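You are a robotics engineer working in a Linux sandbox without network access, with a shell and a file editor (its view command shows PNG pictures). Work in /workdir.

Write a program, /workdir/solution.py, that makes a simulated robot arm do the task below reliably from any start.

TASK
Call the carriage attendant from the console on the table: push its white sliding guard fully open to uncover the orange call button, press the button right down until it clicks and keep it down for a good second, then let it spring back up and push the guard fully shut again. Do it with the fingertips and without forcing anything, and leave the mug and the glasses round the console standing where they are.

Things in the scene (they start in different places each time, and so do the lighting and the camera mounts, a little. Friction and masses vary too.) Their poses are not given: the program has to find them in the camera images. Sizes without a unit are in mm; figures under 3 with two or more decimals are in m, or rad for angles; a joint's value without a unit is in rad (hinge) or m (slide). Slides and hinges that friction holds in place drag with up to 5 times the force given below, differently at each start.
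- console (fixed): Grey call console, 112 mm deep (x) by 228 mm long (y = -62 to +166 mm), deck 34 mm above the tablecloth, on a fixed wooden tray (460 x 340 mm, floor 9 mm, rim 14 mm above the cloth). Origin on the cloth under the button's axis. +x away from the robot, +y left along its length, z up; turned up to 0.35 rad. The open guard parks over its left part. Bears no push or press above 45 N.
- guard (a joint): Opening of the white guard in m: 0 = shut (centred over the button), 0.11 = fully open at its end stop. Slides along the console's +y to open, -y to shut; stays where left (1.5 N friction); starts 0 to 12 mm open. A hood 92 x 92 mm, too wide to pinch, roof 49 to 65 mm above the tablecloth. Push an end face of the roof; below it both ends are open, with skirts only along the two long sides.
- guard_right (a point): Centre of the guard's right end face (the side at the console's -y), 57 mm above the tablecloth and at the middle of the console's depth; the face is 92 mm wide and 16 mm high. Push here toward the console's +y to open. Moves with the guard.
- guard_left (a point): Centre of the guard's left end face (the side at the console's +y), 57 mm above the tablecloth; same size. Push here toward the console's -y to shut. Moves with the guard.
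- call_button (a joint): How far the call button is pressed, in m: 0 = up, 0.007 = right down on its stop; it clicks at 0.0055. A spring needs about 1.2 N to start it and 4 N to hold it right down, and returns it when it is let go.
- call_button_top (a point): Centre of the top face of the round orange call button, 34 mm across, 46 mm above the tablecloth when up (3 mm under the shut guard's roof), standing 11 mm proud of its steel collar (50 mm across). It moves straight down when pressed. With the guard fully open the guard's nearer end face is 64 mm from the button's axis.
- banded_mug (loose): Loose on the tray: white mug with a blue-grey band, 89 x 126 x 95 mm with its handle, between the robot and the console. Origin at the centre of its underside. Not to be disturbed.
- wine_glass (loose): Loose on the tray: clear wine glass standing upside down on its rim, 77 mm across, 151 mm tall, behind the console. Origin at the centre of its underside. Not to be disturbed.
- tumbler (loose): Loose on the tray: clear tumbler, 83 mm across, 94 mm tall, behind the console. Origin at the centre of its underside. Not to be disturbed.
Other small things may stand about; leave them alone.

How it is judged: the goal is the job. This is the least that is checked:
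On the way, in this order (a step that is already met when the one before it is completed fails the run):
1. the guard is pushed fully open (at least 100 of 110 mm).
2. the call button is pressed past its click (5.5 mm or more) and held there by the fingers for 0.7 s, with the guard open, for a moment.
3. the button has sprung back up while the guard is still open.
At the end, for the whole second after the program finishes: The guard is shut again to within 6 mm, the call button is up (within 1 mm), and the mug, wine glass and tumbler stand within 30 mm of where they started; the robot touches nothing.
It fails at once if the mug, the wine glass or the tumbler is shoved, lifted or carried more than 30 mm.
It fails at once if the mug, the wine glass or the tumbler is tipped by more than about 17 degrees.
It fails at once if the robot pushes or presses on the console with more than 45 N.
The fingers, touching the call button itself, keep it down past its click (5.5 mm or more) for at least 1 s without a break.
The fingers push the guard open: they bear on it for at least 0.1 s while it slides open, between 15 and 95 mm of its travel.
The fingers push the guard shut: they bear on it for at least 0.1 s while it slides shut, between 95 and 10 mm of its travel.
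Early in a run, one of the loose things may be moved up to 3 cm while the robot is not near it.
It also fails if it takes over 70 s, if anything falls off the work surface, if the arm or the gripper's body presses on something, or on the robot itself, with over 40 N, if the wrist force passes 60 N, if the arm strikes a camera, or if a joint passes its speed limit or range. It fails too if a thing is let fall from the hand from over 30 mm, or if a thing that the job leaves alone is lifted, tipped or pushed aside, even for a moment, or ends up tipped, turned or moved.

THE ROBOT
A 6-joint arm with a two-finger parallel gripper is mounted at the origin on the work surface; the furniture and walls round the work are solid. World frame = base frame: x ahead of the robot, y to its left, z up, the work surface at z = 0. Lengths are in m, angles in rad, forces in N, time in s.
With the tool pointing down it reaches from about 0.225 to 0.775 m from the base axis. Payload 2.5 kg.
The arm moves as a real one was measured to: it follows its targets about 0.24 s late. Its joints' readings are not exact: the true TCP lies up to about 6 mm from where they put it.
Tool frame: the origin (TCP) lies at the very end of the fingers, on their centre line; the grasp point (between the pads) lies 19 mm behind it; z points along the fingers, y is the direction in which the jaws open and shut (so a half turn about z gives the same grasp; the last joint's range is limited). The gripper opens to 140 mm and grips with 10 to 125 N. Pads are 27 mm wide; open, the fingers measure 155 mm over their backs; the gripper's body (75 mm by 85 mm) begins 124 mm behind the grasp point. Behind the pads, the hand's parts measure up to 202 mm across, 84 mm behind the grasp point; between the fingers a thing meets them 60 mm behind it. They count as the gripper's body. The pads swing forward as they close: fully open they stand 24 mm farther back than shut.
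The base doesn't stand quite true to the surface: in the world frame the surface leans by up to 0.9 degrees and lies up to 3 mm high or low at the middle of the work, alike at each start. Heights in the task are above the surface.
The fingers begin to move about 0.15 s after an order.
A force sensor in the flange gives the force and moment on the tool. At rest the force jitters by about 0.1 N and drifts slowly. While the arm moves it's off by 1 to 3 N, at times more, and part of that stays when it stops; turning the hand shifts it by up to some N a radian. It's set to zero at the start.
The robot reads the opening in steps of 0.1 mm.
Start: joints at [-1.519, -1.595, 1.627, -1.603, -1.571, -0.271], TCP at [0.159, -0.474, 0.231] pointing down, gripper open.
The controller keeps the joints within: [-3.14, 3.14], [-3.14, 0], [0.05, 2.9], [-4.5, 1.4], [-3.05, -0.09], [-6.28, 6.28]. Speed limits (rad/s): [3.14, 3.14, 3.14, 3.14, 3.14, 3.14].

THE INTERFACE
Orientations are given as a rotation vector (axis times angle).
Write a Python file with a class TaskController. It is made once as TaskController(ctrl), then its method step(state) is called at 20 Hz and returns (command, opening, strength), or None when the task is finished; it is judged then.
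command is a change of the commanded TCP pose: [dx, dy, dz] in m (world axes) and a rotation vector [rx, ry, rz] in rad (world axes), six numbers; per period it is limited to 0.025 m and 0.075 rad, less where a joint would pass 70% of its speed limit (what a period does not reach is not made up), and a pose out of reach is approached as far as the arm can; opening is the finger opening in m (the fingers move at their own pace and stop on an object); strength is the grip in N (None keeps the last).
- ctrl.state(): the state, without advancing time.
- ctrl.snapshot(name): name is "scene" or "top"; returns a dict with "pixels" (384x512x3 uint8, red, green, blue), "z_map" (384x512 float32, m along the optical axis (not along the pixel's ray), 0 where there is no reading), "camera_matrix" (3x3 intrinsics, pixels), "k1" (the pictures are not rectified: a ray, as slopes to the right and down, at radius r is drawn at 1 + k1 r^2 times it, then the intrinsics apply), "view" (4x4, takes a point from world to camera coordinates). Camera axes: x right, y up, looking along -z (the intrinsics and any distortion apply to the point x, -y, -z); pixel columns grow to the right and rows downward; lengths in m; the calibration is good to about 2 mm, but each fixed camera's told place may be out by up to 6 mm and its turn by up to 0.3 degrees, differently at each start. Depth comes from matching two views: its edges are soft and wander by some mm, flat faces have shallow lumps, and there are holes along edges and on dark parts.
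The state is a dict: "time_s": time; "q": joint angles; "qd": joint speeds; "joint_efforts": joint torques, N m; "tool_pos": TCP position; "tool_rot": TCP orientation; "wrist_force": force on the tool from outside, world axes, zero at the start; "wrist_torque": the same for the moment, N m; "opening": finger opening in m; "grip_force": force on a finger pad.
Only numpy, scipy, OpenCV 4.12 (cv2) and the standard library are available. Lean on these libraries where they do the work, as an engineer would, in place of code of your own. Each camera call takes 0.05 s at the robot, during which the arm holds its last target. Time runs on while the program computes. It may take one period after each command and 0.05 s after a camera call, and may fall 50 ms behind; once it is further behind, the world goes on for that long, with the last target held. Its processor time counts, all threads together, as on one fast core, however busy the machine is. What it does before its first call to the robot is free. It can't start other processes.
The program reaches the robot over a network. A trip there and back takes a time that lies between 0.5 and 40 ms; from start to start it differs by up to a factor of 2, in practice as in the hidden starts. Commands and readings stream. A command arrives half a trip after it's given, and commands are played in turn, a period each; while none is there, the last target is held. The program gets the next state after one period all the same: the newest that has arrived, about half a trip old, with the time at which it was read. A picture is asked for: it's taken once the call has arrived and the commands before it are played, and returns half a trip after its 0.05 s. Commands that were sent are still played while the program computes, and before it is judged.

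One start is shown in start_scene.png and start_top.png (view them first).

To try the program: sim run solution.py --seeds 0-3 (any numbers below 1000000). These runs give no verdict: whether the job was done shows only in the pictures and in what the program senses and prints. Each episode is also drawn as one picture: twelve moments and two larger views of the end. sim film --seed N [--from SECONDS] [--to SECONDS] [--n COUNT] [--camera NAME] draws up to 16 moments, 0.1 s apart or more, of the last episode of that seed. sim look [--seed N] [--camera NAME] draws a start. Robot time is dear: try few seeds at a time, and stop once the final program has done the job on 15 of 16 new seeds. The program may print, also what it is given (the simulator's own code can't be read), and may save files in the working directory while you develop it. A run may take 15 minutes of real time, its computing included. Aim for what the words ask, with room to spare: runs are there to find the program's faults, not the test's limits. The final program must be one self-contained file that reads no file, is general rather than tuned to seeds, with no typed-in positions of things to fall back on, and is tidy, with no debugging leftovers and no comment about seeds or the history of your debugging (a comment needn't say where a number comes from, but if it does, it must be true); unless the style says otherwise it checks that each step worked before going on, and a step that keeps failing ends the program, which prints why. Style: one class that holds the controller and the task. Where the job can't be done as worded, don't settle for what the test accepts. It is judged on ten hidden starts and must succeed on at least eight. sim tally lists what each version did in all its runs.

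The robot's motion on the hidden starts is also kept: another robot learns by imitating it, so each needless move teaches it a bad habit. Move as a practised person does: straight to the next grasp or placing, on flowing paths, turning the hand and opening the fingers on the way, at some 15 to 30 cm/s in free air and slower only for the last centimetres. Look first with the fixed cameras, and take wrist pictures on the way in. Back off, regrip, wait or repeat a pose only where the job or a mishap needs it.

View /workdir/start_scene.png

View /workdir/start_top.png

```bash
cd /workdir; ls -la; sim --help; sim run --help; sim film --help; sim look --help; nproc; python3 -c "import numpy,scipy,cv2;print(numpy.__version__,scipy.__version__,cv2.__version__)"; python3 -c "import matplotlib"
```

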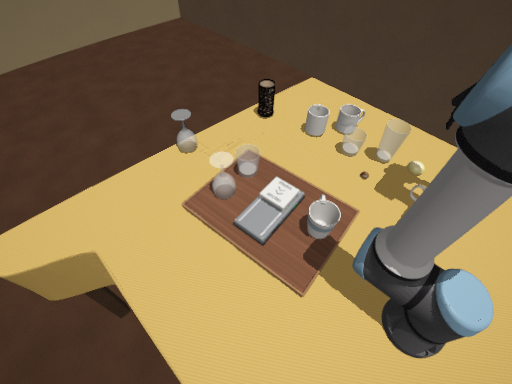

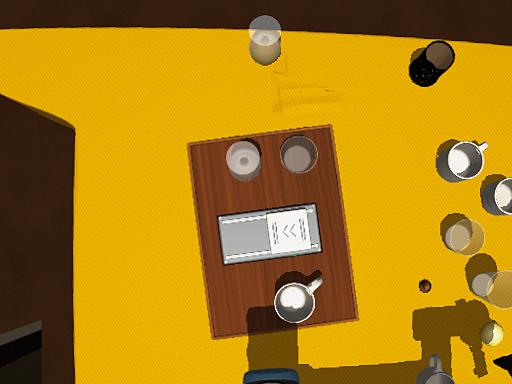

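```text
total 540
drwxr-xr-x  3 agent agent   4096 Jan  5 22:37 .
drwxr-xr-x 23 root  root    4096 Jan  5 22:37 ..
drwxr-xr-x  2 agent agent   4096 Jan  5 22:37 pics
-rw-r--r--  1 agent agent 243946 Jan  1  1970 start_scene.png
-rw-r--r--  1 agent agent 294663 Jan  1  1970 start_top.png
usage: sim [-h] {run,look,film,tally} ...

positional arguments:
  {run,look,film,tally}

options:
  -h, --help            show this help message and exit
usage: sim run [-h] [--seeds SEEDS] [--film] program

positional arguments:
  program

options:
  -h, --help     show this help message and exit
  --seeds SEEDS
  --film
usage: sim film [-h] [--seed SEED] [--from START] [--to STOP] [--n N]
                [--camera CAMERA]

options:
  -h, --help       show this help message and exit
  --seed SEED
  --from START
  --to STOP
  --n N
  --camera CAMERA
usage: sim look [-h] [--seed SEED] [--camera CAMERA]

options:
  -h, --help       show this help message and exit
  --seed SEED
  --camera CAMERA
4
2.3.5 1.16.1 4.12.0
Traceback (most recent call last):
  File "<string>", line 1, in <module>
    import matplotlib
ModuleNotFoundError: No module named 'matplotlib'
```

```bash
cd /workdir; mkdir -p data; cat > cap.py <<'E'
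import numpy as np, pickle, os, glob, time
class TaskController:
    def __init__(s, ctrl):
        s.c=ctrl
    def step(s, st):
        d={n:s.c.snapshot(n) for n in ("top","scene")}
        d['top2']=s.c.snapshot('top')
        d['st']=st
        k=int(d['top']['pixels'].sum())
        pickle.dump(d,open(f'data/c{k}.pkl','wb'))
        print(k, st)
        for n in ("top","scene"): print(d[n]['camera_matrix'],d[n]['k1'],np.linalg.inv(d[n]['view']))
        return None
E
time sim run cap.py --seeds 0-7; ls data pics
```

```text
seed 0: ran (1.49 s)
  peaks (forces smoothed over 0.04 s; joint_speed as a share of its limit): {'wrist_N': 0.03, 'joint_speed': 0.0}
  printed:
    65668333 {'time_s': 0.0, 'q': array([-1.519332, -1.594512,  1.62726 , -1.603488, -1.5708  , -0.27138 ]), 'qd': array([ 0.00132866, -0.000706  , -0.00296186, -0.00186447, -0.00222067,
           -0.0002526 ]), 'joint_efforts': array([-4.78024926e-02, -2.23386953e+01, -2.37111502e+01, -2.67303132e+00,
            3.65691183e-03,  1.08073915e-02]), 'tool_pos': array([ 0.15860035, -0.47416137,  0.23117393]), 'tool_rot': array([-2.54956288e+00,  1.83550313e+00,  5.98222129e-05]), 'wrist_force': array([0., 0., 0.]), 'wrist_torque': array([-6.65589026e-05, -9.36505024e-04,  5.66501628e-04]), 'grip_force': 0.0, 'opening': 0.13994399999999999}
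    [[597.28643637   0.         260.67828556]
     [  0.         597.28643637 194.83365092]
     [  0.           0.           1.        ]] -0.22325887668007918 [[ 0.00267134  0.99780659 -0.06614277  0.49419724]
     [-0.9999687   0.00217285 -0.00760727  0.03562386]
     [-0.00744687  0.06616102  0.99778117  1.37438189]
     [ 0.          0.          0.          1.        ]]
    [[265.99418282   0.         251.91308198]
     [  0.         265.99418282 190.19631498]
     [  0.           0.           1.        ]] -0.05153013225618577 [[-0.70886597  0.54431112 -0.44859163  0.1758024 ]
     [-0.70502976 -0.56574478  0.42762819  0.37031318]
     [-0.0210256   0.61940152  0.78479276  0.71330555]
     [ 0.          0.          0.          1.        ]]
seed 1: ran (1.5 s)
  peaks (forces smoothed over 0.04 s; joint_speed as a share of its limit): {'wrist_N': 0.03, 'joint_speed': 0.0}
  printed:
    67611059 {'time_s': 0.0, 'q': array([-1.519296, -1.594488,  1.627212, -1.603524, -1.570788, -0.271284]), 'qd': array([-0.00084613,  0.00082707, -0.00249801, -0.00068647,  0.00383108,
            0.00249148]), 'joint_efforts': array([ -0.04194128, -22.37413805, -23.69777291,  -2.66901739,
             0.03352435,   0.02516576]), 'tool_pos': array([ 0.15862314, -0.47418654,  0.23118958]), 'tool_rot': array([-2.54953973e+00,  1.83560259e+00, -1.38151103e-05]), 'wrist_force': array([0., 0., 0.]), 'wrist_torque': array([0.01085463, 0.007236  , 0.00409014]), 'grip_force': 0.0, 'opening': 0.13994399999999999}
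    [[597.28643637   0.         260.67828556]
     [  0.         597.28643637 194.83365092]
     [  0.           0.           1.        ]] -0.22325887668007918 [[-0.01929703  0.9989493  -0.04156823  0.49395505]
     [-0.99980846 -0.01941609 -0.00246251  0.02497408]
     [-0.00326702  0.04151275  0.99913263  1.36980299]
     [ 0.          0.          0.          1.        ]]
    [[265.99418282   0.         251.91308198]
     [  0.         265.99418282 190.19631498]
     [  0.           0.           1.        ]] -0.05153013225618577 [[-0.65999371  0.583584   -0.47311522  0.19198455]
     [-0.75122041 -0.5199623   0.40657975  0.38867353]
     [-0.00872864  0.6237539   0.78157206  0.7160744 ]
     [ 0.          0.          0.          1.        ]]
seed 2: ran (1.5 s)
  peaks (forces smoothed over 0.04 s; joint_speed as a share of its limit): {'wrist_N': 0.03, 'joint_speed': 0.0}
  printed:
    65568264 {'time_s': 0.0, 'q': array([-1.519248, -1.594476,  1.627236, -1.603488, -1.570824, -0.271248]), 'qd': array([-0.00123831, -0.00113646,  0.00218745,  0.00057911,  0.00230722,
           -0.00256507]), 'joint_efforts': array([-4.77053954e-02, -2.23979630e+01, -2.37122065e+01, -2.67357014e+00,
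            6.10942957e-03, -1.94735013e-02]), 'tool_pos': array([ 0.1586325 , -0.47415947,  0.2311684 ]), 'tool_rot': array([-2.54952341e+00,  1.83556761e+00,  1.01035056e-04]), 'wrist_force': array([0., 0., 0.]), 'wrist_torque': array([-0.00016663,  0.00157694,  0.00118916]), 'grip_force': 0.0, 'opening': 0.13994399999999999}
    [[597.28643637   0.         260.67828556]
     [  0.         597.28643637 194.83365092]
     [  0.           0.           1.        ]] -0.22325887668007918 [[-0.02944261  0.99754436 -0.0635483   0.48034428]
     [-0.99947173 -0.03025559 -0.01186877  0.01718959]
     [-0.01376231  0.06316528  0.99790819  1.39865858]
     [ 0.          0.          0.          1.        ]]
    [[265.99418282   0.         251.91308198]
     [  0.         265.99418282 190.19631498]
     [  0.           0.           1.        ]] -0.05153013225618577 [[-0.67499926  0.57746389 -0.45925096  0.1711724 ]
     [-0.73780557 -0.53195883  0.41552706  0.36993576]
     [-0.00435073  0.61931838  0.7851279   0.72191355]
     [ 0.          0.          0.          1.        ]]
seed 3: ran (1.49 s)
  peaks (forces smoothed over 0.04 s; joint_speed as a share of its limit): {'wrist_N': 0.03, 'joint_speed': 0.0}
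  printed:
    64371178 {'time_s': 0.0, 'q': array([-1.519284, -1.594488,  1.627188, -1.6035  , -1.57074 , -0.271296]), 'qd': array([-0.00175623,  0.00184401,  0.00053172,  0.00120514, -0.00021966,
           -0.00182654]), 'joint_efforts': array([-7.03272970e-02, -2.24379914e+01, -2.37182956e+01, -2.64324689e+00,
            1.88638590e-02, -3.88003517e-03]), 'tool_pos': array([ 0.15864533, -0.47418409,  0.23119898]), 'tool_rot': array([-2.54953740e+00,  1.83555446e+00, -7.26544259e-05]), 'wrist_force': array([0., 0., 0.]), 'wrist_torque': array([-0.00854524,  0.00133842,  0.00651425]), 'grip_force': 0.0, 'opening': 0.13994399999999999}
    [[597.28643637   0.         260.67828556]
     [  0.         597.28643637 194.83365092]
     [  0.           0.           1.        ]] -0.22325887668007918 [[-0.01254279  0.9987015  -0.04937601  0.4955738 ]
     [-0.99984744 -0.01312687 -0.01152276  0.01680954]
     [-0.01215595  0.04922395  0.99871379  1.39350992]
     [ 0.          0.          0.          1.        ]]
    [[265.99418282   0.         251.91308198]
     [  0.         265.99418282 190.19631498]
     [  0.           0.           1.        ]] -0.05153013225618577 [[-0.6508856   0.60193622 -0.46262375  0.18074285]
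     [-0.75909719 -0.50725082  0.40800498  0.38157319]
     [ 0.0109267   0.61674095  0.78709034  0.72624367]
     [ 0.          0.          0.          1.        ]]
seed 4: ran (1.5 s)
  peaks (forces smoothed over 0.04 s; joint_speed as a share of its limit): {'wrist_N': 0.03, 'joint_speed': 0.0}
  printed:
    64123164 {'time_s': 0.0, 'q': array([-1.519284, -1.594476,  1.627224, -1.603464, -1.570776, -0.271308]), 'qd': array([-0.0005877 ,  0.0010174 , -0.00070698, -0.00195937, -0.00104991,
            0.00049549]), 'joint_efforts': array([-5.24190563e-02, -2.24189342e+01, -2.37184167e+01, -2.66285169e+00,
           -1.80624403e-02, -1.47945703e-02]), 'tool_pos': array([ 0.15863171, -0.47416036,  0.2311719 ]), 'tool_rot': array([-2.54951348e+00,  1.83551401e+00,  5.39782655e-05]), 'wrist_force': array([0., 0., 0.]), 'wrist_torque': array([ 0.00151586, -0.00283516,  0.01326717]), 'grip_force': 0.0, 'opening': 0.13994399999999999}
    [[597.28643637   0.         260.67828556]
     [  0.         597.28643637 194.83365092]
     [  0.           0.           1.        ]] -0.22325887668007918 [[-3.29071038e-02  9.97126991e-01 -6.82267323e-02  4.96131248e-01]
     [-9.99454843e-01 -3.30127291e-02 -4.20933243e-04  2.32115542e-02]
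     [-2.67207453e-03  6.81756863e-02  9.97669753e-01  1.36637584e+00]
     [ 0.00000000e+00  0.00000000e+00  0.00000000e+00  1.00000000e+00]]
    [[265.99418282   0.         251.91308198]
     [  0.         265.99418282 190.19631498]
     [  0.           0.           1.        ]] -0.05153013225618577 [[-0.68120007  0.57723758 -0.45029241  0.18727775]
     [-0.73209548 -0.53573071  0.42074792  0.39227925]
     [ 0.00163604  0.61627055  0.78753281  0.737782  ]
     [ 0.          0.          0.          1.        ]]
seed 5: ran (1.5 s)
  peaks (forces smoothed over 0.04 s; joint_speed as a share of its limit): {'wrist_N': 0.03, 'joint_speed': 0.0}
  printed:
    62710362 {'time_s': 0.0, 'q': array([-1.519272, -1.594524,  1.627212, -1.603548, -1.570776, -0.271344]), 'qd': array([ 0.00061058,  0.00359176, -0.00134569, -0.00336253,  0.00137089,
           -0.00030205]), 'joint_efforts': array([-4.97455544e-02, -2.24684717e+01, -2.37454888e+01, -2.65039405e+00,
           -2.53167339e-02,  1.25794199e-02]), 'tool_pos': array([ 0.15863894, -0.47418831,  0.23120932]), 'tool_rot': array([ 2.54958871e+00, -1.83547527e+00,  8.74554914e-05]), 'wrist_force': array([0., 0., 0.]), 'wrist_torque': array([-0.0127682 , -0.00449072, -0.00108931]), 'grip_force': 0.0, 'opening': 0.13994399999999999}
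    [[597.28643637   0.         260.67828556]
     [  0.         597.28643637 194.83365092]
     [  0.           0.           1.        ]] -0.22325887668007918 [[-0.01987044  0.99703943 -0.07428012  0.47067255]
     [-0.99978084 -0.02030481 -0.00509713  0.02312537]
     [-0.00659028  0.07416256  0.99722439  1.39648821]
     [ 0.          0.          0.          1.        ]]
    [[265.99418282   0.         251.91308198]
     [  0.         265.99418282 190.19631498]
     [  0.           0.           1.        ]] -0.05153013225618577 [[-0.66528482  0.56150855 -0.4920409   0.18271075]
     [-0.74650143 -0.51043124  0.42684372  0.39796055]
     [-0.01147665  0.65128188  0.7587491   0.71479349]
     [ 0.          0.          0.          1.        ]]
seed 6: ran (1.5 s)
  peaks (forces smoothed over 0.04 s; joint_speed as a share of its limit): {'wrist_N': 0.03, 'joint_speed': 0.0}
  printed:
    59460533 {'time_s': 0.0, 'q': array([-1.519332, -1.594524,  1.627212, -1.603512, -1.570836, -0.27126 ]), 'qd': array([-0.00194412,  0.00298414,  0.00041923, -0.00220769, -0.00060591,
            0.00073011]), 'joint_efforts': array([-6.08237246e-02, -2.24217869e+01, -2.37139948e+01, -2.63752264e+00,
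            3.19766401e-02,  1.20820340e-02]), 'tool_pos': array([ 0.15858925, -0.47418653,  0.23120572]), 'tool_rot': array([ 2.54944890e+00, -1.83565333e+00, -2.14520805e-05]), 'wrist_force': array([0., 0., 0.]), 'wrist_torque': array([ 0.00157926, -0.00854468,  0.00589187]), 'grip_force': 0.0, 'opening': 0.13994399999999999}
    [[597.28643637   0.         260.67828556]
     [  0.         597.28643637 194.83365092]
     [  0.           0.           1.        ]] -0.22325887668007918 [[ 0.02384754  0.99785746 -0.06092446  0.47845585]
     [-0.99964196  0.02306172 -0.01356901  0.00439453]
     [-0.01213491  0.06122624  0.99805014  1.39718607]
     [ 0.          0.          0.          1.        ]]
    [[265.99418282   0.         251.91308198]
     [  0.         265.99418282 190.19631498]
     [  0.           0.           1.        ]] -0.05153013225618577 [[-0.69652306  0.55152801 -0.45899071  0.19363207]
     [-0.71729133 -0.55184524  0.4253939   0.39795676]
     [-0.01867519  0.62552672  0.7799792   0.73883254]
     [ 0.          0.          0.          1.        ]]
seed 7: ran (1.49 s)
  peaks (forces smoothed over 0.04 s; joint_speed as a share of its limit): {'wrist_N': 0.03, 'joint_speed': 0.0}
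  printed:
    60092884 {'time_s': 0.0, 'q': array([-1.51932 , -1.594476,  1.6272  , -1.603572, -1.570776, -0.271332]), 'qd': array([-0.00149807,  0.00039148,  0.00035371, -0.00027236,  0.00300936,
           -0.00207048]), 'joint_efforts': array([-5.31208793e-02, -2.23913135e+01, -2.37359022e+01, -2.61174628e+00,
           -1.46008353e-02, -3.75921433e-02]), 'tool_pos': array([ 0.15861699, -0.47421171,  0.2311945 ]), 'tool_rot': array([ 2.54954124e+00, -1.83555723e+00,  7.56688531e-05]), 'wrist_force': array([0., 0., 0.]), 'wrist_torque': array([ 0.01006926, -0.00350972, -0.00929699]), 'grip_force': 0.0, 'opening': 0.13994399999999999}
    [[597.28643637   0.         260.67828556]
     [  0.         597.28643637 194.83365092]
     [  0.           0.           1.        ]] -0.22325887668007918 [[-0.01570991  0.99872843 -0.04790323  0.49526185]
     [-0.99972195 -0.01484687  0.01831931  0.03392888]
     [ 0.0175848   0.0481777   0.99868398  1.36659934]
     [ 0.          0.          0.          1.        ]]
    [[265.99418282   0.         251.91308198]
     [  0.         265.99418282 190.19631498]
     [  0.           0.           1.        ]] -0.05153013225618577 [[-0.66756559  0.55536403 -0.49591024  0.16185987]
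     [-0.74443894 -0.50942005  0.43162701  0.37700848]
     [-0.0129165   0.65731424  0.75350591  0.71037607]
     [ 0.          0.          0.          1.        ]]
8 run
data:
c59460533.pkl
c60092884.pkl
c62710362.pkl
c64123164.pkl
c64371178.pkl
c65568264.pkl
c65668333.pkl
c67611059.pkl

pics:

real	0m12.501s
user	0m0.027s
sys	0m0.017s
```

```bash
cd /workdir; i=0; for k in 65668333 67611059 65568264 64371178 64123164 62710362 59460533 60092884; do mv data/c$k.pkl data/s$i.pkl; i=$((i+1)); done
cat > util.py <<'E'
import numpy as np, pickle, cv2
def load(i): return pickle.load(open(f'data/s{i}.pkl','rb'))
def cloud(s):
    h,w=s['z_map'].shape
    u,v=np.meshgrid(np.arange(w),np.arange(h))
    r=cv2.undistortPoints(np.stack([u,v],-1).reshape(-1,1,2).astype(float),s['camera_matrix'],np.array([s['k1'],0,0,0])).reshape(h,w,2)
    z=s['z_map'].astype(float)
    p=np.stack([r[...,0]*z,-r[...,1]*z,-z],-1)
    T=np.linalg.inv(s['view'])
    P=p@T[:3,:3].T+T[:3,3]; P[z<=0]=np.nan
    return P
E
cat > v.py <<'E'
from util import *
A=[];B=[];C=[]
for i in range(8):
    d=load(i);P=cloud(d['top'])
    A.append(d['top']['pixels'][...,::-1]);C.append(d['scene']['pixels'][...,::-1])
    z=cv2.applyColorMap(np.clip((np.nan_to_num(P[...,2])+.02)/.18*255,0,255).astype(np.uint8),cv2.COLORMAP_TURBO); z[np.isnan(P[...,2])]=0
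    B.append(z)
g=lambda L:np.vstack([np.hstack(L[:3]),np.hstack(L[3:6]),np.hstack(L[6:]+[L[0]*0])])
cv2.imwrite('pics/a.png',g(A));cv2.imwrite('pics/b.png',g(B));cv2.imwrite('pics/c.png',g(C))
E
python3 v.py
```

View /workdir/pics/a.png

View /workdir/pics/b.png

View /workdir/pics/c.png

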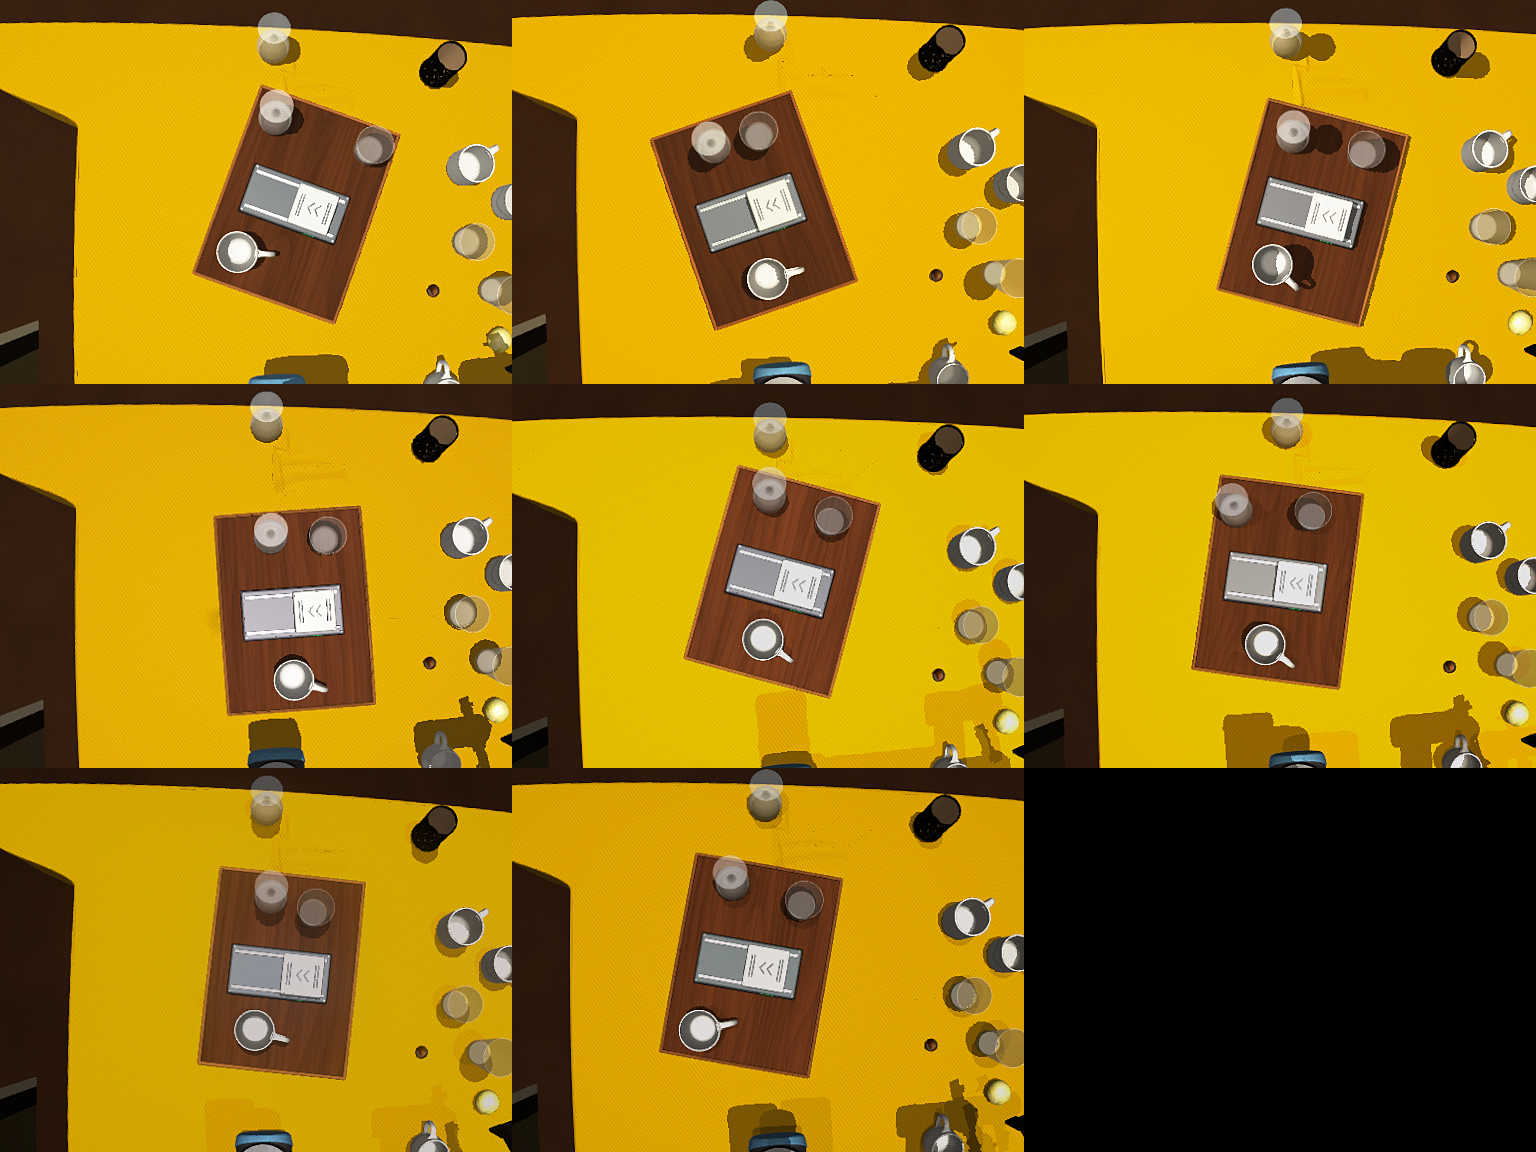

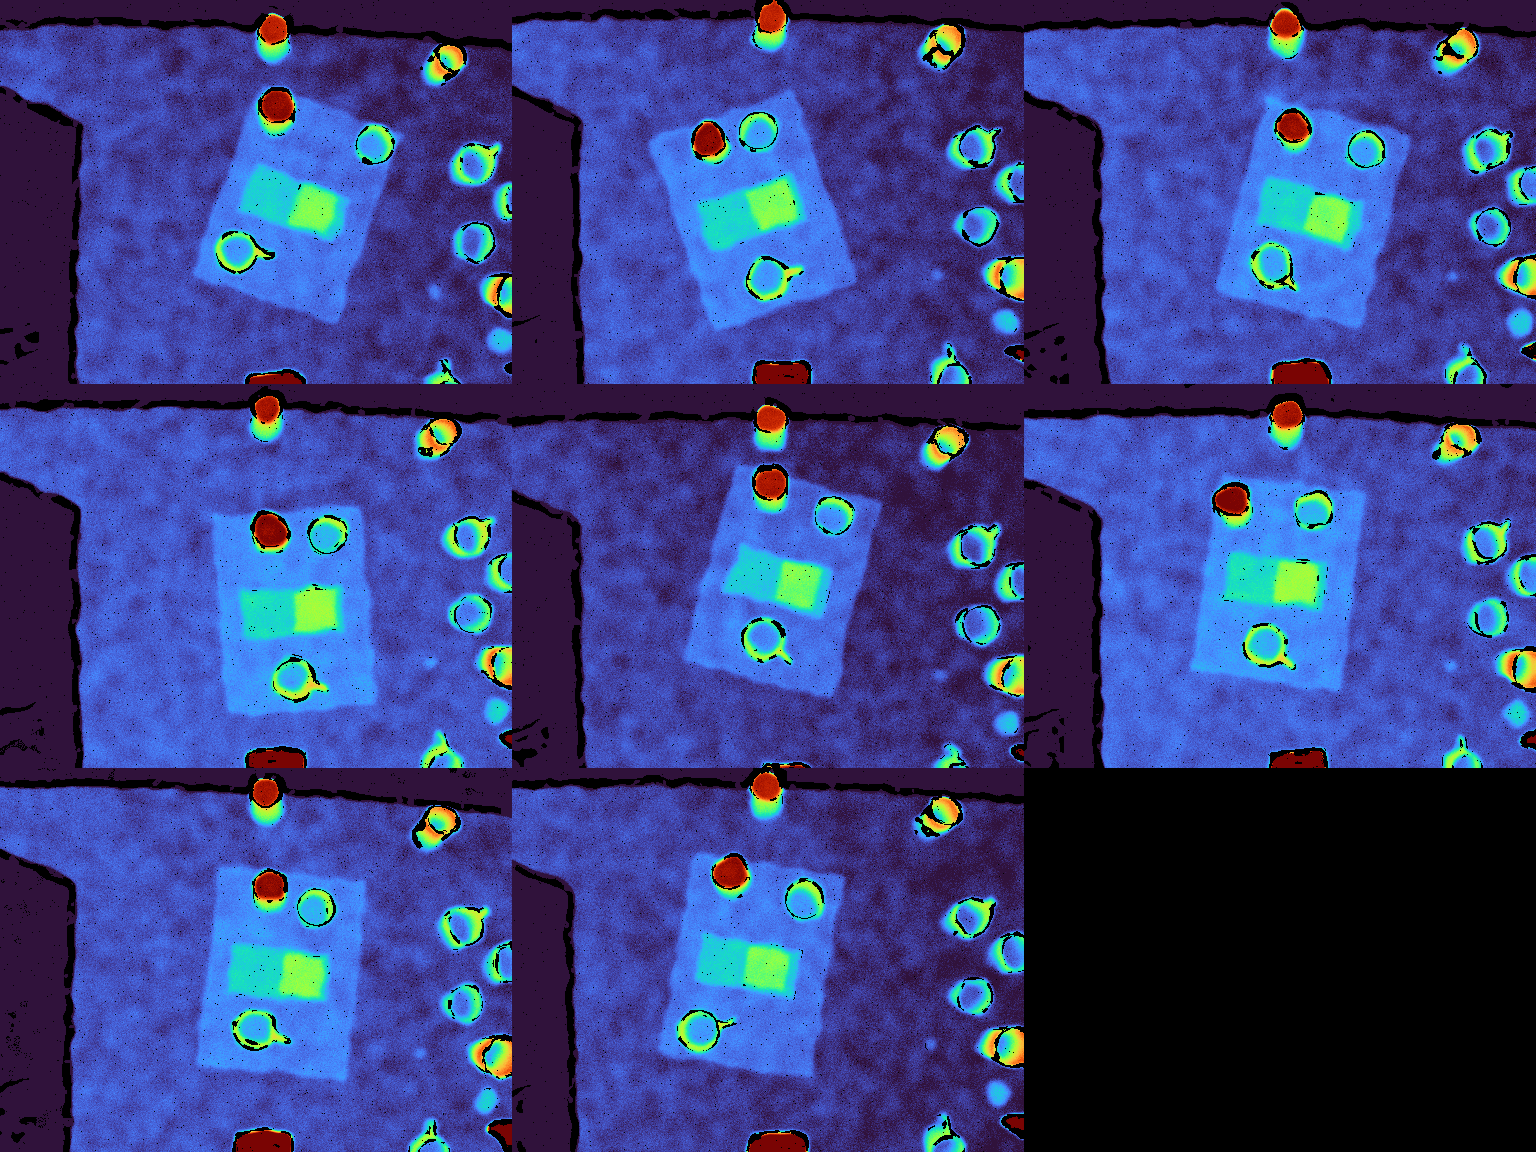

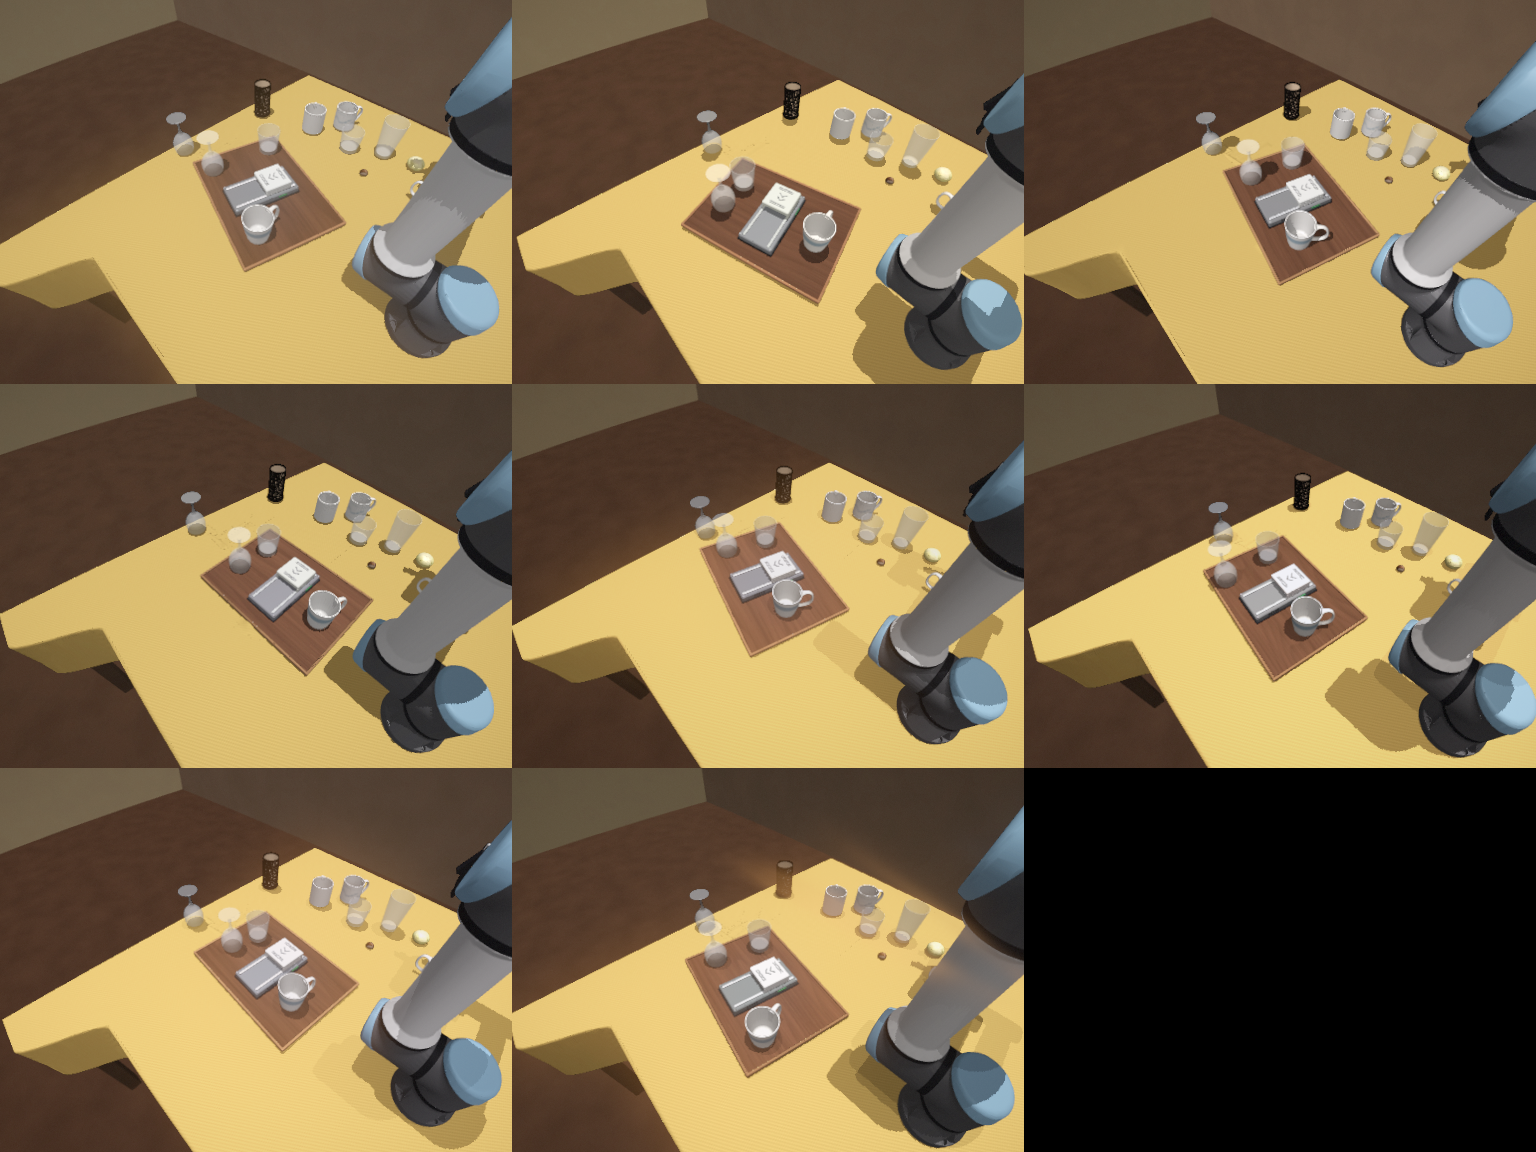

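```bash
cd /workdir; cat > p1.py <<'E'
from util import *
import time
from scipy.optimize import least_squares
def plane(P):
    p=P[::4,::4].reshape(-1,3); p=p[np.isfinite(p[:,2])]
    p=p[(abs(p[:,2])<.03)&(np.hypot(p[:,0],p[:,1])<.85)&(p[:,0]>.15)]
    A=np.c_[p[:,:2],np.ones(len(p))]; k=np.ones(len(p),bool)
    for t in (.008,.005,.004,.003,.003,.003):
        c=np.linalg.lstsq(A[k],p[k,2],rcond=None)[0]; k=abs(A@c-p[:,2])<t
    return c
def proj(s,X):
    p=X@s['view'][:3,:3].T+s['view'][:3,3]
    r=np.stack([p[...,0],-p[...,1]],-1)/-p[...,2:]
    r=r*(1+s['k1']*(r**2).sum(-1,keepdims=True))
    K=s['camera_matrix']; return (r*[K[0,0],K[1,1]]+K[:2,2]).astype(np.float32)
rows=[]
for i in range(8):
    d=load(i);s=d['top'];P=cloud(s);c=plane(P);c2=plane(cloud(d['scene']))
    H=P[...,2]-P[...,0]*c[0]-P[...,1]*c[1]-c[2]
    m=((H>.023)&(H<.075)).astype(np.uint8)
    m=cv2.morphologyEx(m,cv2.MORPH_CLOSE,np.ones((3,3)));m=cv2.morphologyEx(m,cv2.MORPH_OPEN,np.ones((9,9)))
    n,l,st,_=cv2.connectedComponentsWithStats(m);j=1+st[1:,4].argmax()
    q=P[(l==j)&np.isfinite(H)][:,:2].astype(np.float32)
    (cx,cy),(w,h),a=cv2.minAreaRect(q); a=np.radians((a+45)%90-45)
    print(i,np.round([c[0],c[1],c@[.5,0,1],c2[0],c2[1],c2@[.5,0,1]],4),np.round([cx,cy,w,h,a],3))
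    ims=[]
    for s,cc in((d['top'],c),(d['scene'],c2)):
      for z in (.034,.065):
        X,Y=np.meshgrid(np.arange(.08,-.08,-.00075),np.arange(.14,-.14,-.00075),indexing='ij')
        x=cx+np.cos(a)*X-np.sin(a)*Y;y=cy+np.sin(a)*X+np.cos(a)*Y
        uv=proj(s,np.stack([x,y,cc[0]*x+cc[1]*y+cc[2]+z],-1))
        ims.append(cv2.remap(s['pixels'][...,::-1].copy(),uv,None,cv2.INTER_CUBIC))
    rows.append(np.hstack(ims))
cv2.imwrite('pics/a.png',np.vstack(rows))
E
python3 p1.py
```

View /workdir/pics/a.png

```text
0 [-0.0017  0.0069 -0.0084 -0.0083  0.0137 -0.0119] [ 0.565 -0.029  0.255  0.126 -0.348]
1 [-0.0032  0.0117 -0.008  -0.0033  0.0124 -0.0148] [0.513 0.077 0.131 0.253 0.293]
2 [-0.0008  0.01   -0.0067 -0.0035  0.0132 -0.0131] [ 0.526 -0.024  0.254  0.128 -0.292]
3 [-0.0058  0.0038 -0.0025 -0.0021  0.0063 -0.0122] [ 0.491 -0.037  0.124  0.241  0.078]
4 [-0.0023  0.0077 -0.0105 -0.0073  0.0082 -0.0081] [ 0.586  0.013  0.246  0.125 -0.293]
5 [-0.0028  0.0086 -0.0022 -0.0051  0.007  -0.0098] [ 0.569  0.053  0.239  0.127 -0.106]
6 [ 0.0006  0.0049 -0.0044 -0.0029  0.0089 -0.0086] [ 0.541 -0.02   0.237  0.128 -0.048]
7 [ 0.004   0.0096 -0.01   -0.0056  0.0105 -0.0124] [ 0.558  0.066  0.234  0.13  -0.198]
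```

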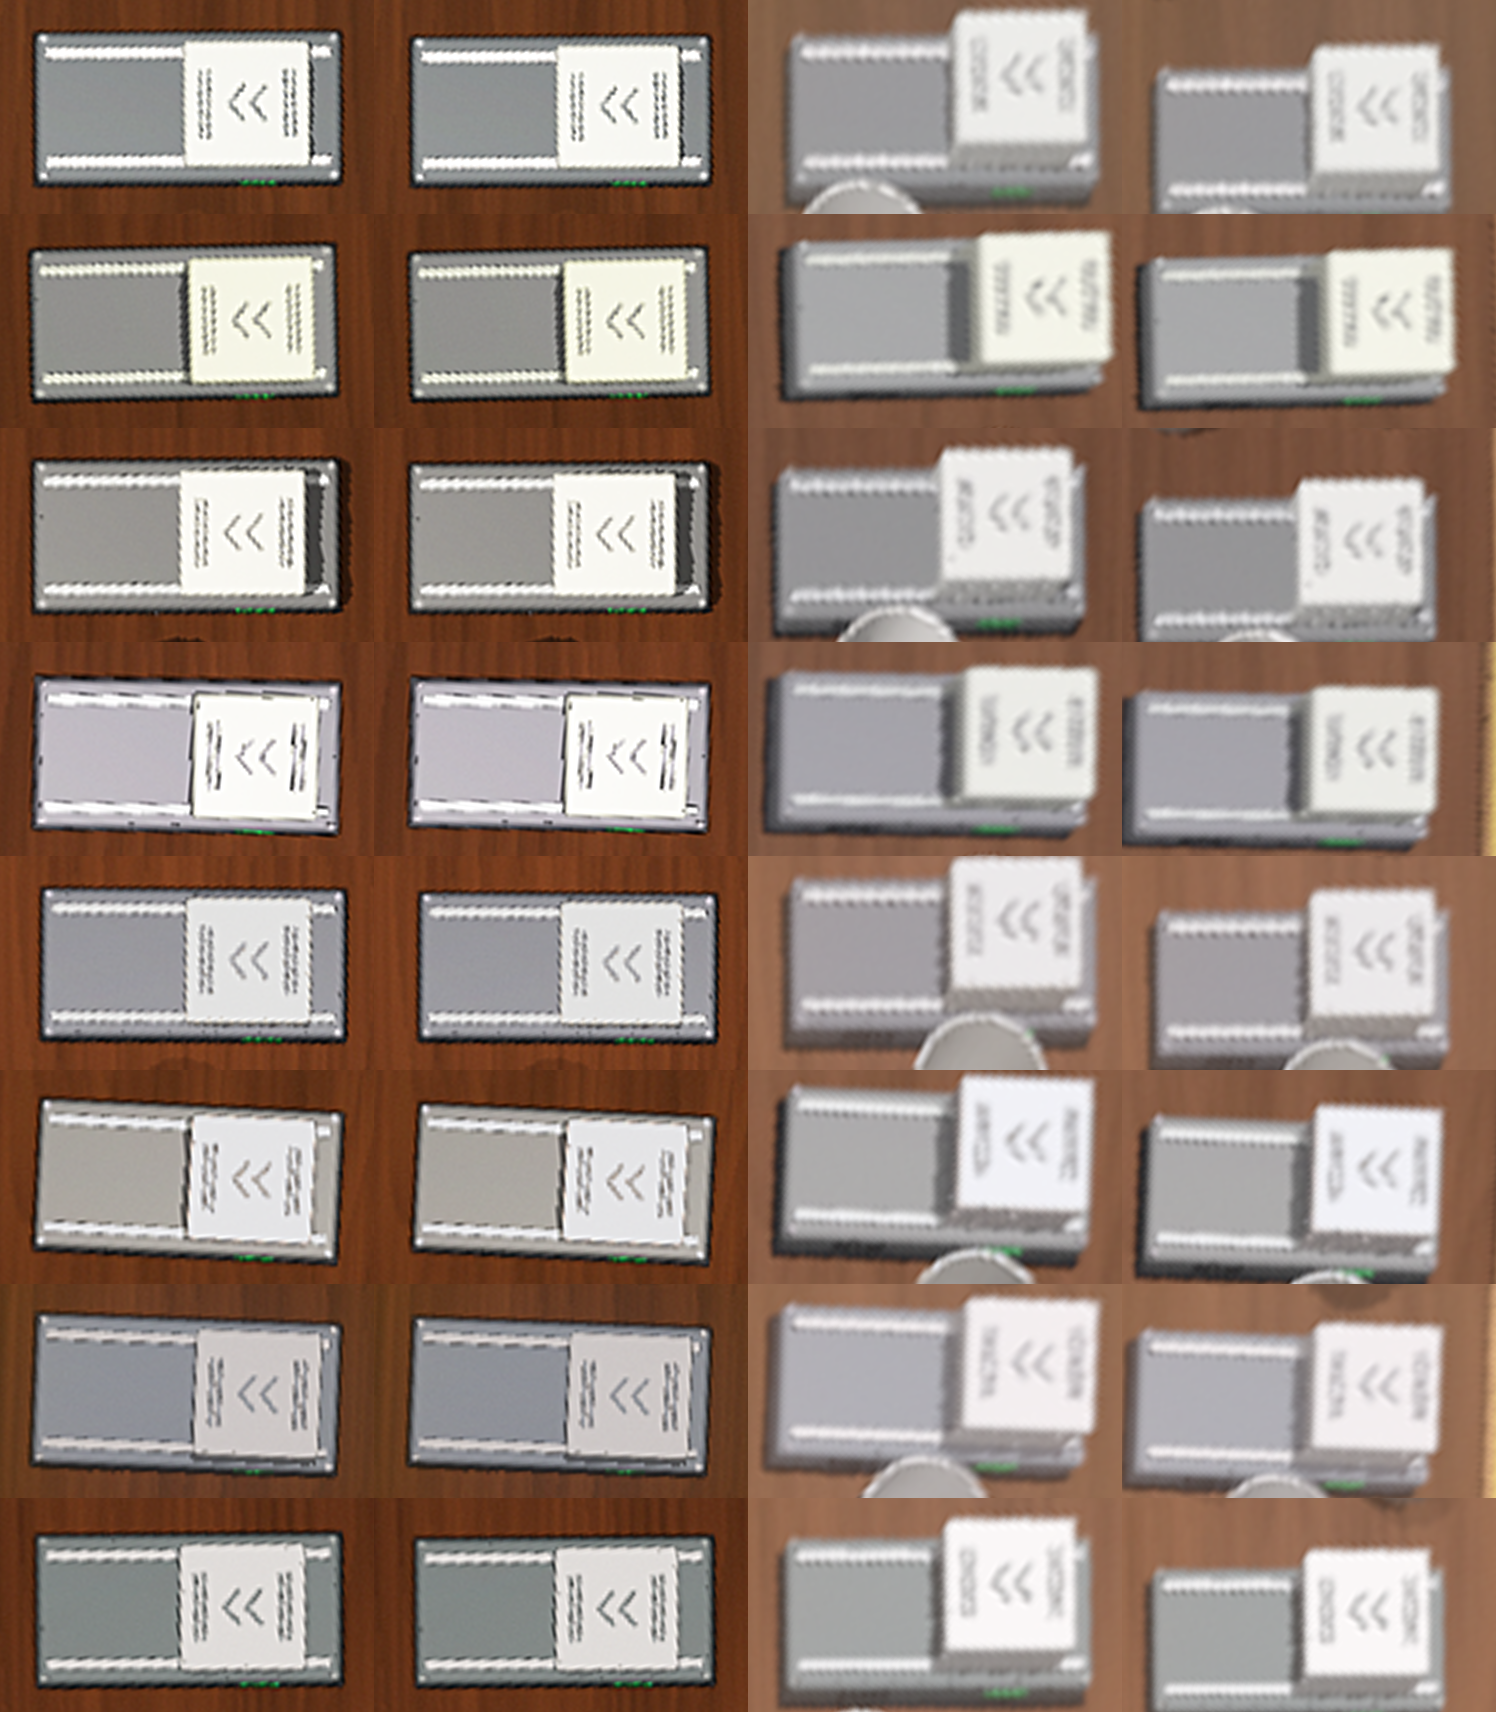

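```bash
cd /workdir; cat > p2.py <<'E'
from util import *
import time
from scipy.ndimage import map_coordinates, gaussian_filter1d
from scipy.optimize import least_squares, minimize
from scipy.spatial.transform import Rotation as R
def proj(s,X):
    p=X@s['view'][:3,:3].T+s['view'][:3,3]
    r=np.stack([p[...,0],-p[...,1]],-1)/-p[...,2:]
    r=r*(1+s['k1']*(r**2).sum(-1,keepdims=True))
    K=s['camera_matrix']; return (r*[K[0,0],K[1,1]]+K[:2,2])
def coarse(s):
    p=cloud(s)[::2,::2].reshape(-1,3); p=p[np.isfinite(p[:,2])]
    p=p[(p[:,0]>0)&(np.hypot(p[:,0],p[:,1])<.9)]
    q=p[abs(p[:,2])<.03][::10];A=np.c_[q[:,:2],np.ones(len(q))]
    c=least_squares(lambda c:A@c-q[:,2],np.zeros(3),loss='cauchy',f_scale=.002).x
    h=p[:,2]-p[:,:2]@c[:2]-c[2]
    cell=.005
    bins=[np.arange(0,.9,cell),np.arange(-.6,.6,cell)]
    n=np.histogram2d(p[:,0],p[:,1],bins)[0]; t=np.histogram2d(p[:,0],p[:,1],bins,weights=np.clip(h,0,.08))[0]
    H=(cv2.blur(t,(3,3))/np.maximum(cv2.blur(n,(3,3)),1e-3)).astype(np.float32)
    g=np.arange(-30,31)*cell;X,Y=np.meshgrid(g,g,indexing='ij');best=[]
    for a in np.arange(-.45,.46,.03):
        x=X*np.cos(a)+Y*np.sin(a);y=-X*np.sin(a)+Y*np.cos(a)+.052
        T=np.full(X.shape,.009,np.float32);T[(abs(x)<.056)&(abs(y-.052)<.114)]=.034;T[(abs(x)<.046)&(abs(y-.006)<.046)]=.065
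        M=((abs(x)<.07)&(abs(y-.052)<.128)).astype(np.float32)
        e=cv2.matchTemplate(H,T,cv2.TM_SQDIFF,mask=M)/M.sum()
        i,j=np.unravel_index(e.argmin(),e.shape)
        best.append((np.sqrt(e[i,j]),bins[0][i+30]+cell/2+.052*np.sin(a),bins[1][j+30]+cell/2-.052*np.cos(a),a))
    return min(best),c
def outline(hx,hy,cy,z):
    t=np.linspace(-.7,.7,25);o=np.ones(25)
    P=np.concatenate([np.c_[hx*o,hy*t],np.c_[-hx*o,hy*t],np.c_[hx*t,hy*o],np.c_[hx*t,-hy*o]])+[0,cy]
    return np.c_[P,np.full(100,z)],np.repeat([[1,0,0],[-1,0,0],[0,1,0],[0,-1,0.]],25,0)
def fine(s,x0,sel=slice(None)):
    im=s['pixels'].astype(np.float32)
    grey=im[...,2]-im[...,0]; white=im[...,2]
    D,N=outline(.056,.114,.052,.032);G,_=outline(.046,.046,0,.065)
    D,G,N=D[sel],G[sel],N[sel]
    x=np.array(x0)
    for sig,gap in((1.5,.004),(.8,.0015)):
        a=cv2.GaussianBlur(grey,(0,0),sig);b=cv2.GaussianBlur(white,(0,0),sig)
        def f(x):
            r=R.from_rotvec([0,0,x[2]]).as_matrix();t=0
            for img,P in((a,D),(b,G+[0,x[3],0])):
                uv=proj(s,np.stack([P-gap*N,P+gap*N])@r.T+[x[0],x[1],0])
                v=map_coordinates(img,[uv[...,1],uv[...,0]],order=1);t+=(v[1]-v[0]).mean()
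            return t
        o=minimize(f,x,method='Nelder-Mead',options=dict(initial_simplex=x+np.vstack([np.zeros(4),np.diag([1,1,8,1])*gap]),xatol=1e-4,fatol=.02));x=o.x
    return x,o.fun
rows=[]
for i in range(8):
    d=load(i);t=time.time();b,c=coarse(d['top']);t1=time.time()
    x,f=fine(d['top'],[*b[1:],.006]);t2=time.time()
    x2,f2=fine(d['scene'],x,np.r_[0:25,75:100])
    print(i,np.round(b,4),np.round(x,4),round(f),np.round((x2-x)*1000,1),round(f2),round(t1-t,2),round(t2-t1,2))
    ims=[]
    for s,xx in((d['top'],x),(d['scene'],x2)):
      for z in (.032,.065):
        X,Y=np.meshgrid(np.arange(.08,-.08,-.00075),np.arange(.19,-.09,-.00075),indexing='ij');a=xx[2]
        uv=proj(s,np.stack([xx[0]+np.cos(a)*X-np.sin(a)*Y,xx[1]+np.sin(a)*X+np.cos(a)*Y,0*X+z],-1)).astype(np.float32)
        im=cv2.remap(s['pixels'][...,::-1].copy(),uv,None,cv2.INTER_CUBIC)
        px=lambda x,y:(round((.19-y)/.00075),round((.08-x)/.00075))
        if z<.04: cv2.rectangle(im,px(.056,.166),px(-.056,-.062),(0,255,0))
        else: cv2.rectangle(im,px(.046,.046+xx[3]),px(-.046,-.046+xx[3]),(0,0,255))
        ims.append(im)
    rows.append(np.hstack(ims))
cv2.imwrite('pics/a.png',np.vstack(rows))
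E
python3 p2.py
```

View /workdir/pics/a.png

```text
0 [ 0.0097  0.5506 -0.0767 -0.33  ] [ 0.5474 -0.0785 -0.3382  0.0105] -88 [-12.    1.6 -12.5  -6.3] -45 0.14 0.03
1 [0.0098 0.5279 0.0228 0.3   ] [0.5284 0.0297 0.3235 0.0011] -78 [  4.   -9.5 -10.5   8. ] -66 0.15 0.03
2 [ 0.0096  0.5121 -0.0672 -0.3   ] [ 0.5112 -0.0723 -0.283   0.0106] -86 [-12.2  10.1  -9.8  -6.3] -52 0.13 0.03
3 [ 0.0088  0.4922 -0.0943  0.09  ] [ 0.4863 -0.0894  0.0426  0.0016] -67 [ 2.4  1.8 10.3  8.9] -59 0.13 0.03
4 [ 0.0094  0.5721 -0.0372 -0.3   ] [ 0.569  -0.0417 -0.2873  0.0118] -81 [  2.1   1.2 -11.2  -9.5] -45 0.13 0.03
5 [ 0.0093  0.5613  0.0009 -0.12  ] [ 5.605e-01  3.000e-04 -1.435e-01  4.800e-03] -79 [  2.3   2.9 -10.4  -0.5] -65 0.13 0.03
6 [ 0.009   0.5328 -0.0743 -0.09  ] [ 5.355e-01 -7.090e-02 -8.090e-02 -1.000e-04] -66 [  1.2  -1.7 -14.2   7.8] -55 0.12 0.03
7 [ 0.0091  0.5467  0.0166 -0.21  ] [ 0.5447  0.0139 -0.1844  0.0121] -81 [-10.2   6.7 -11.4 -10.4] -51 0.12 0.03
```

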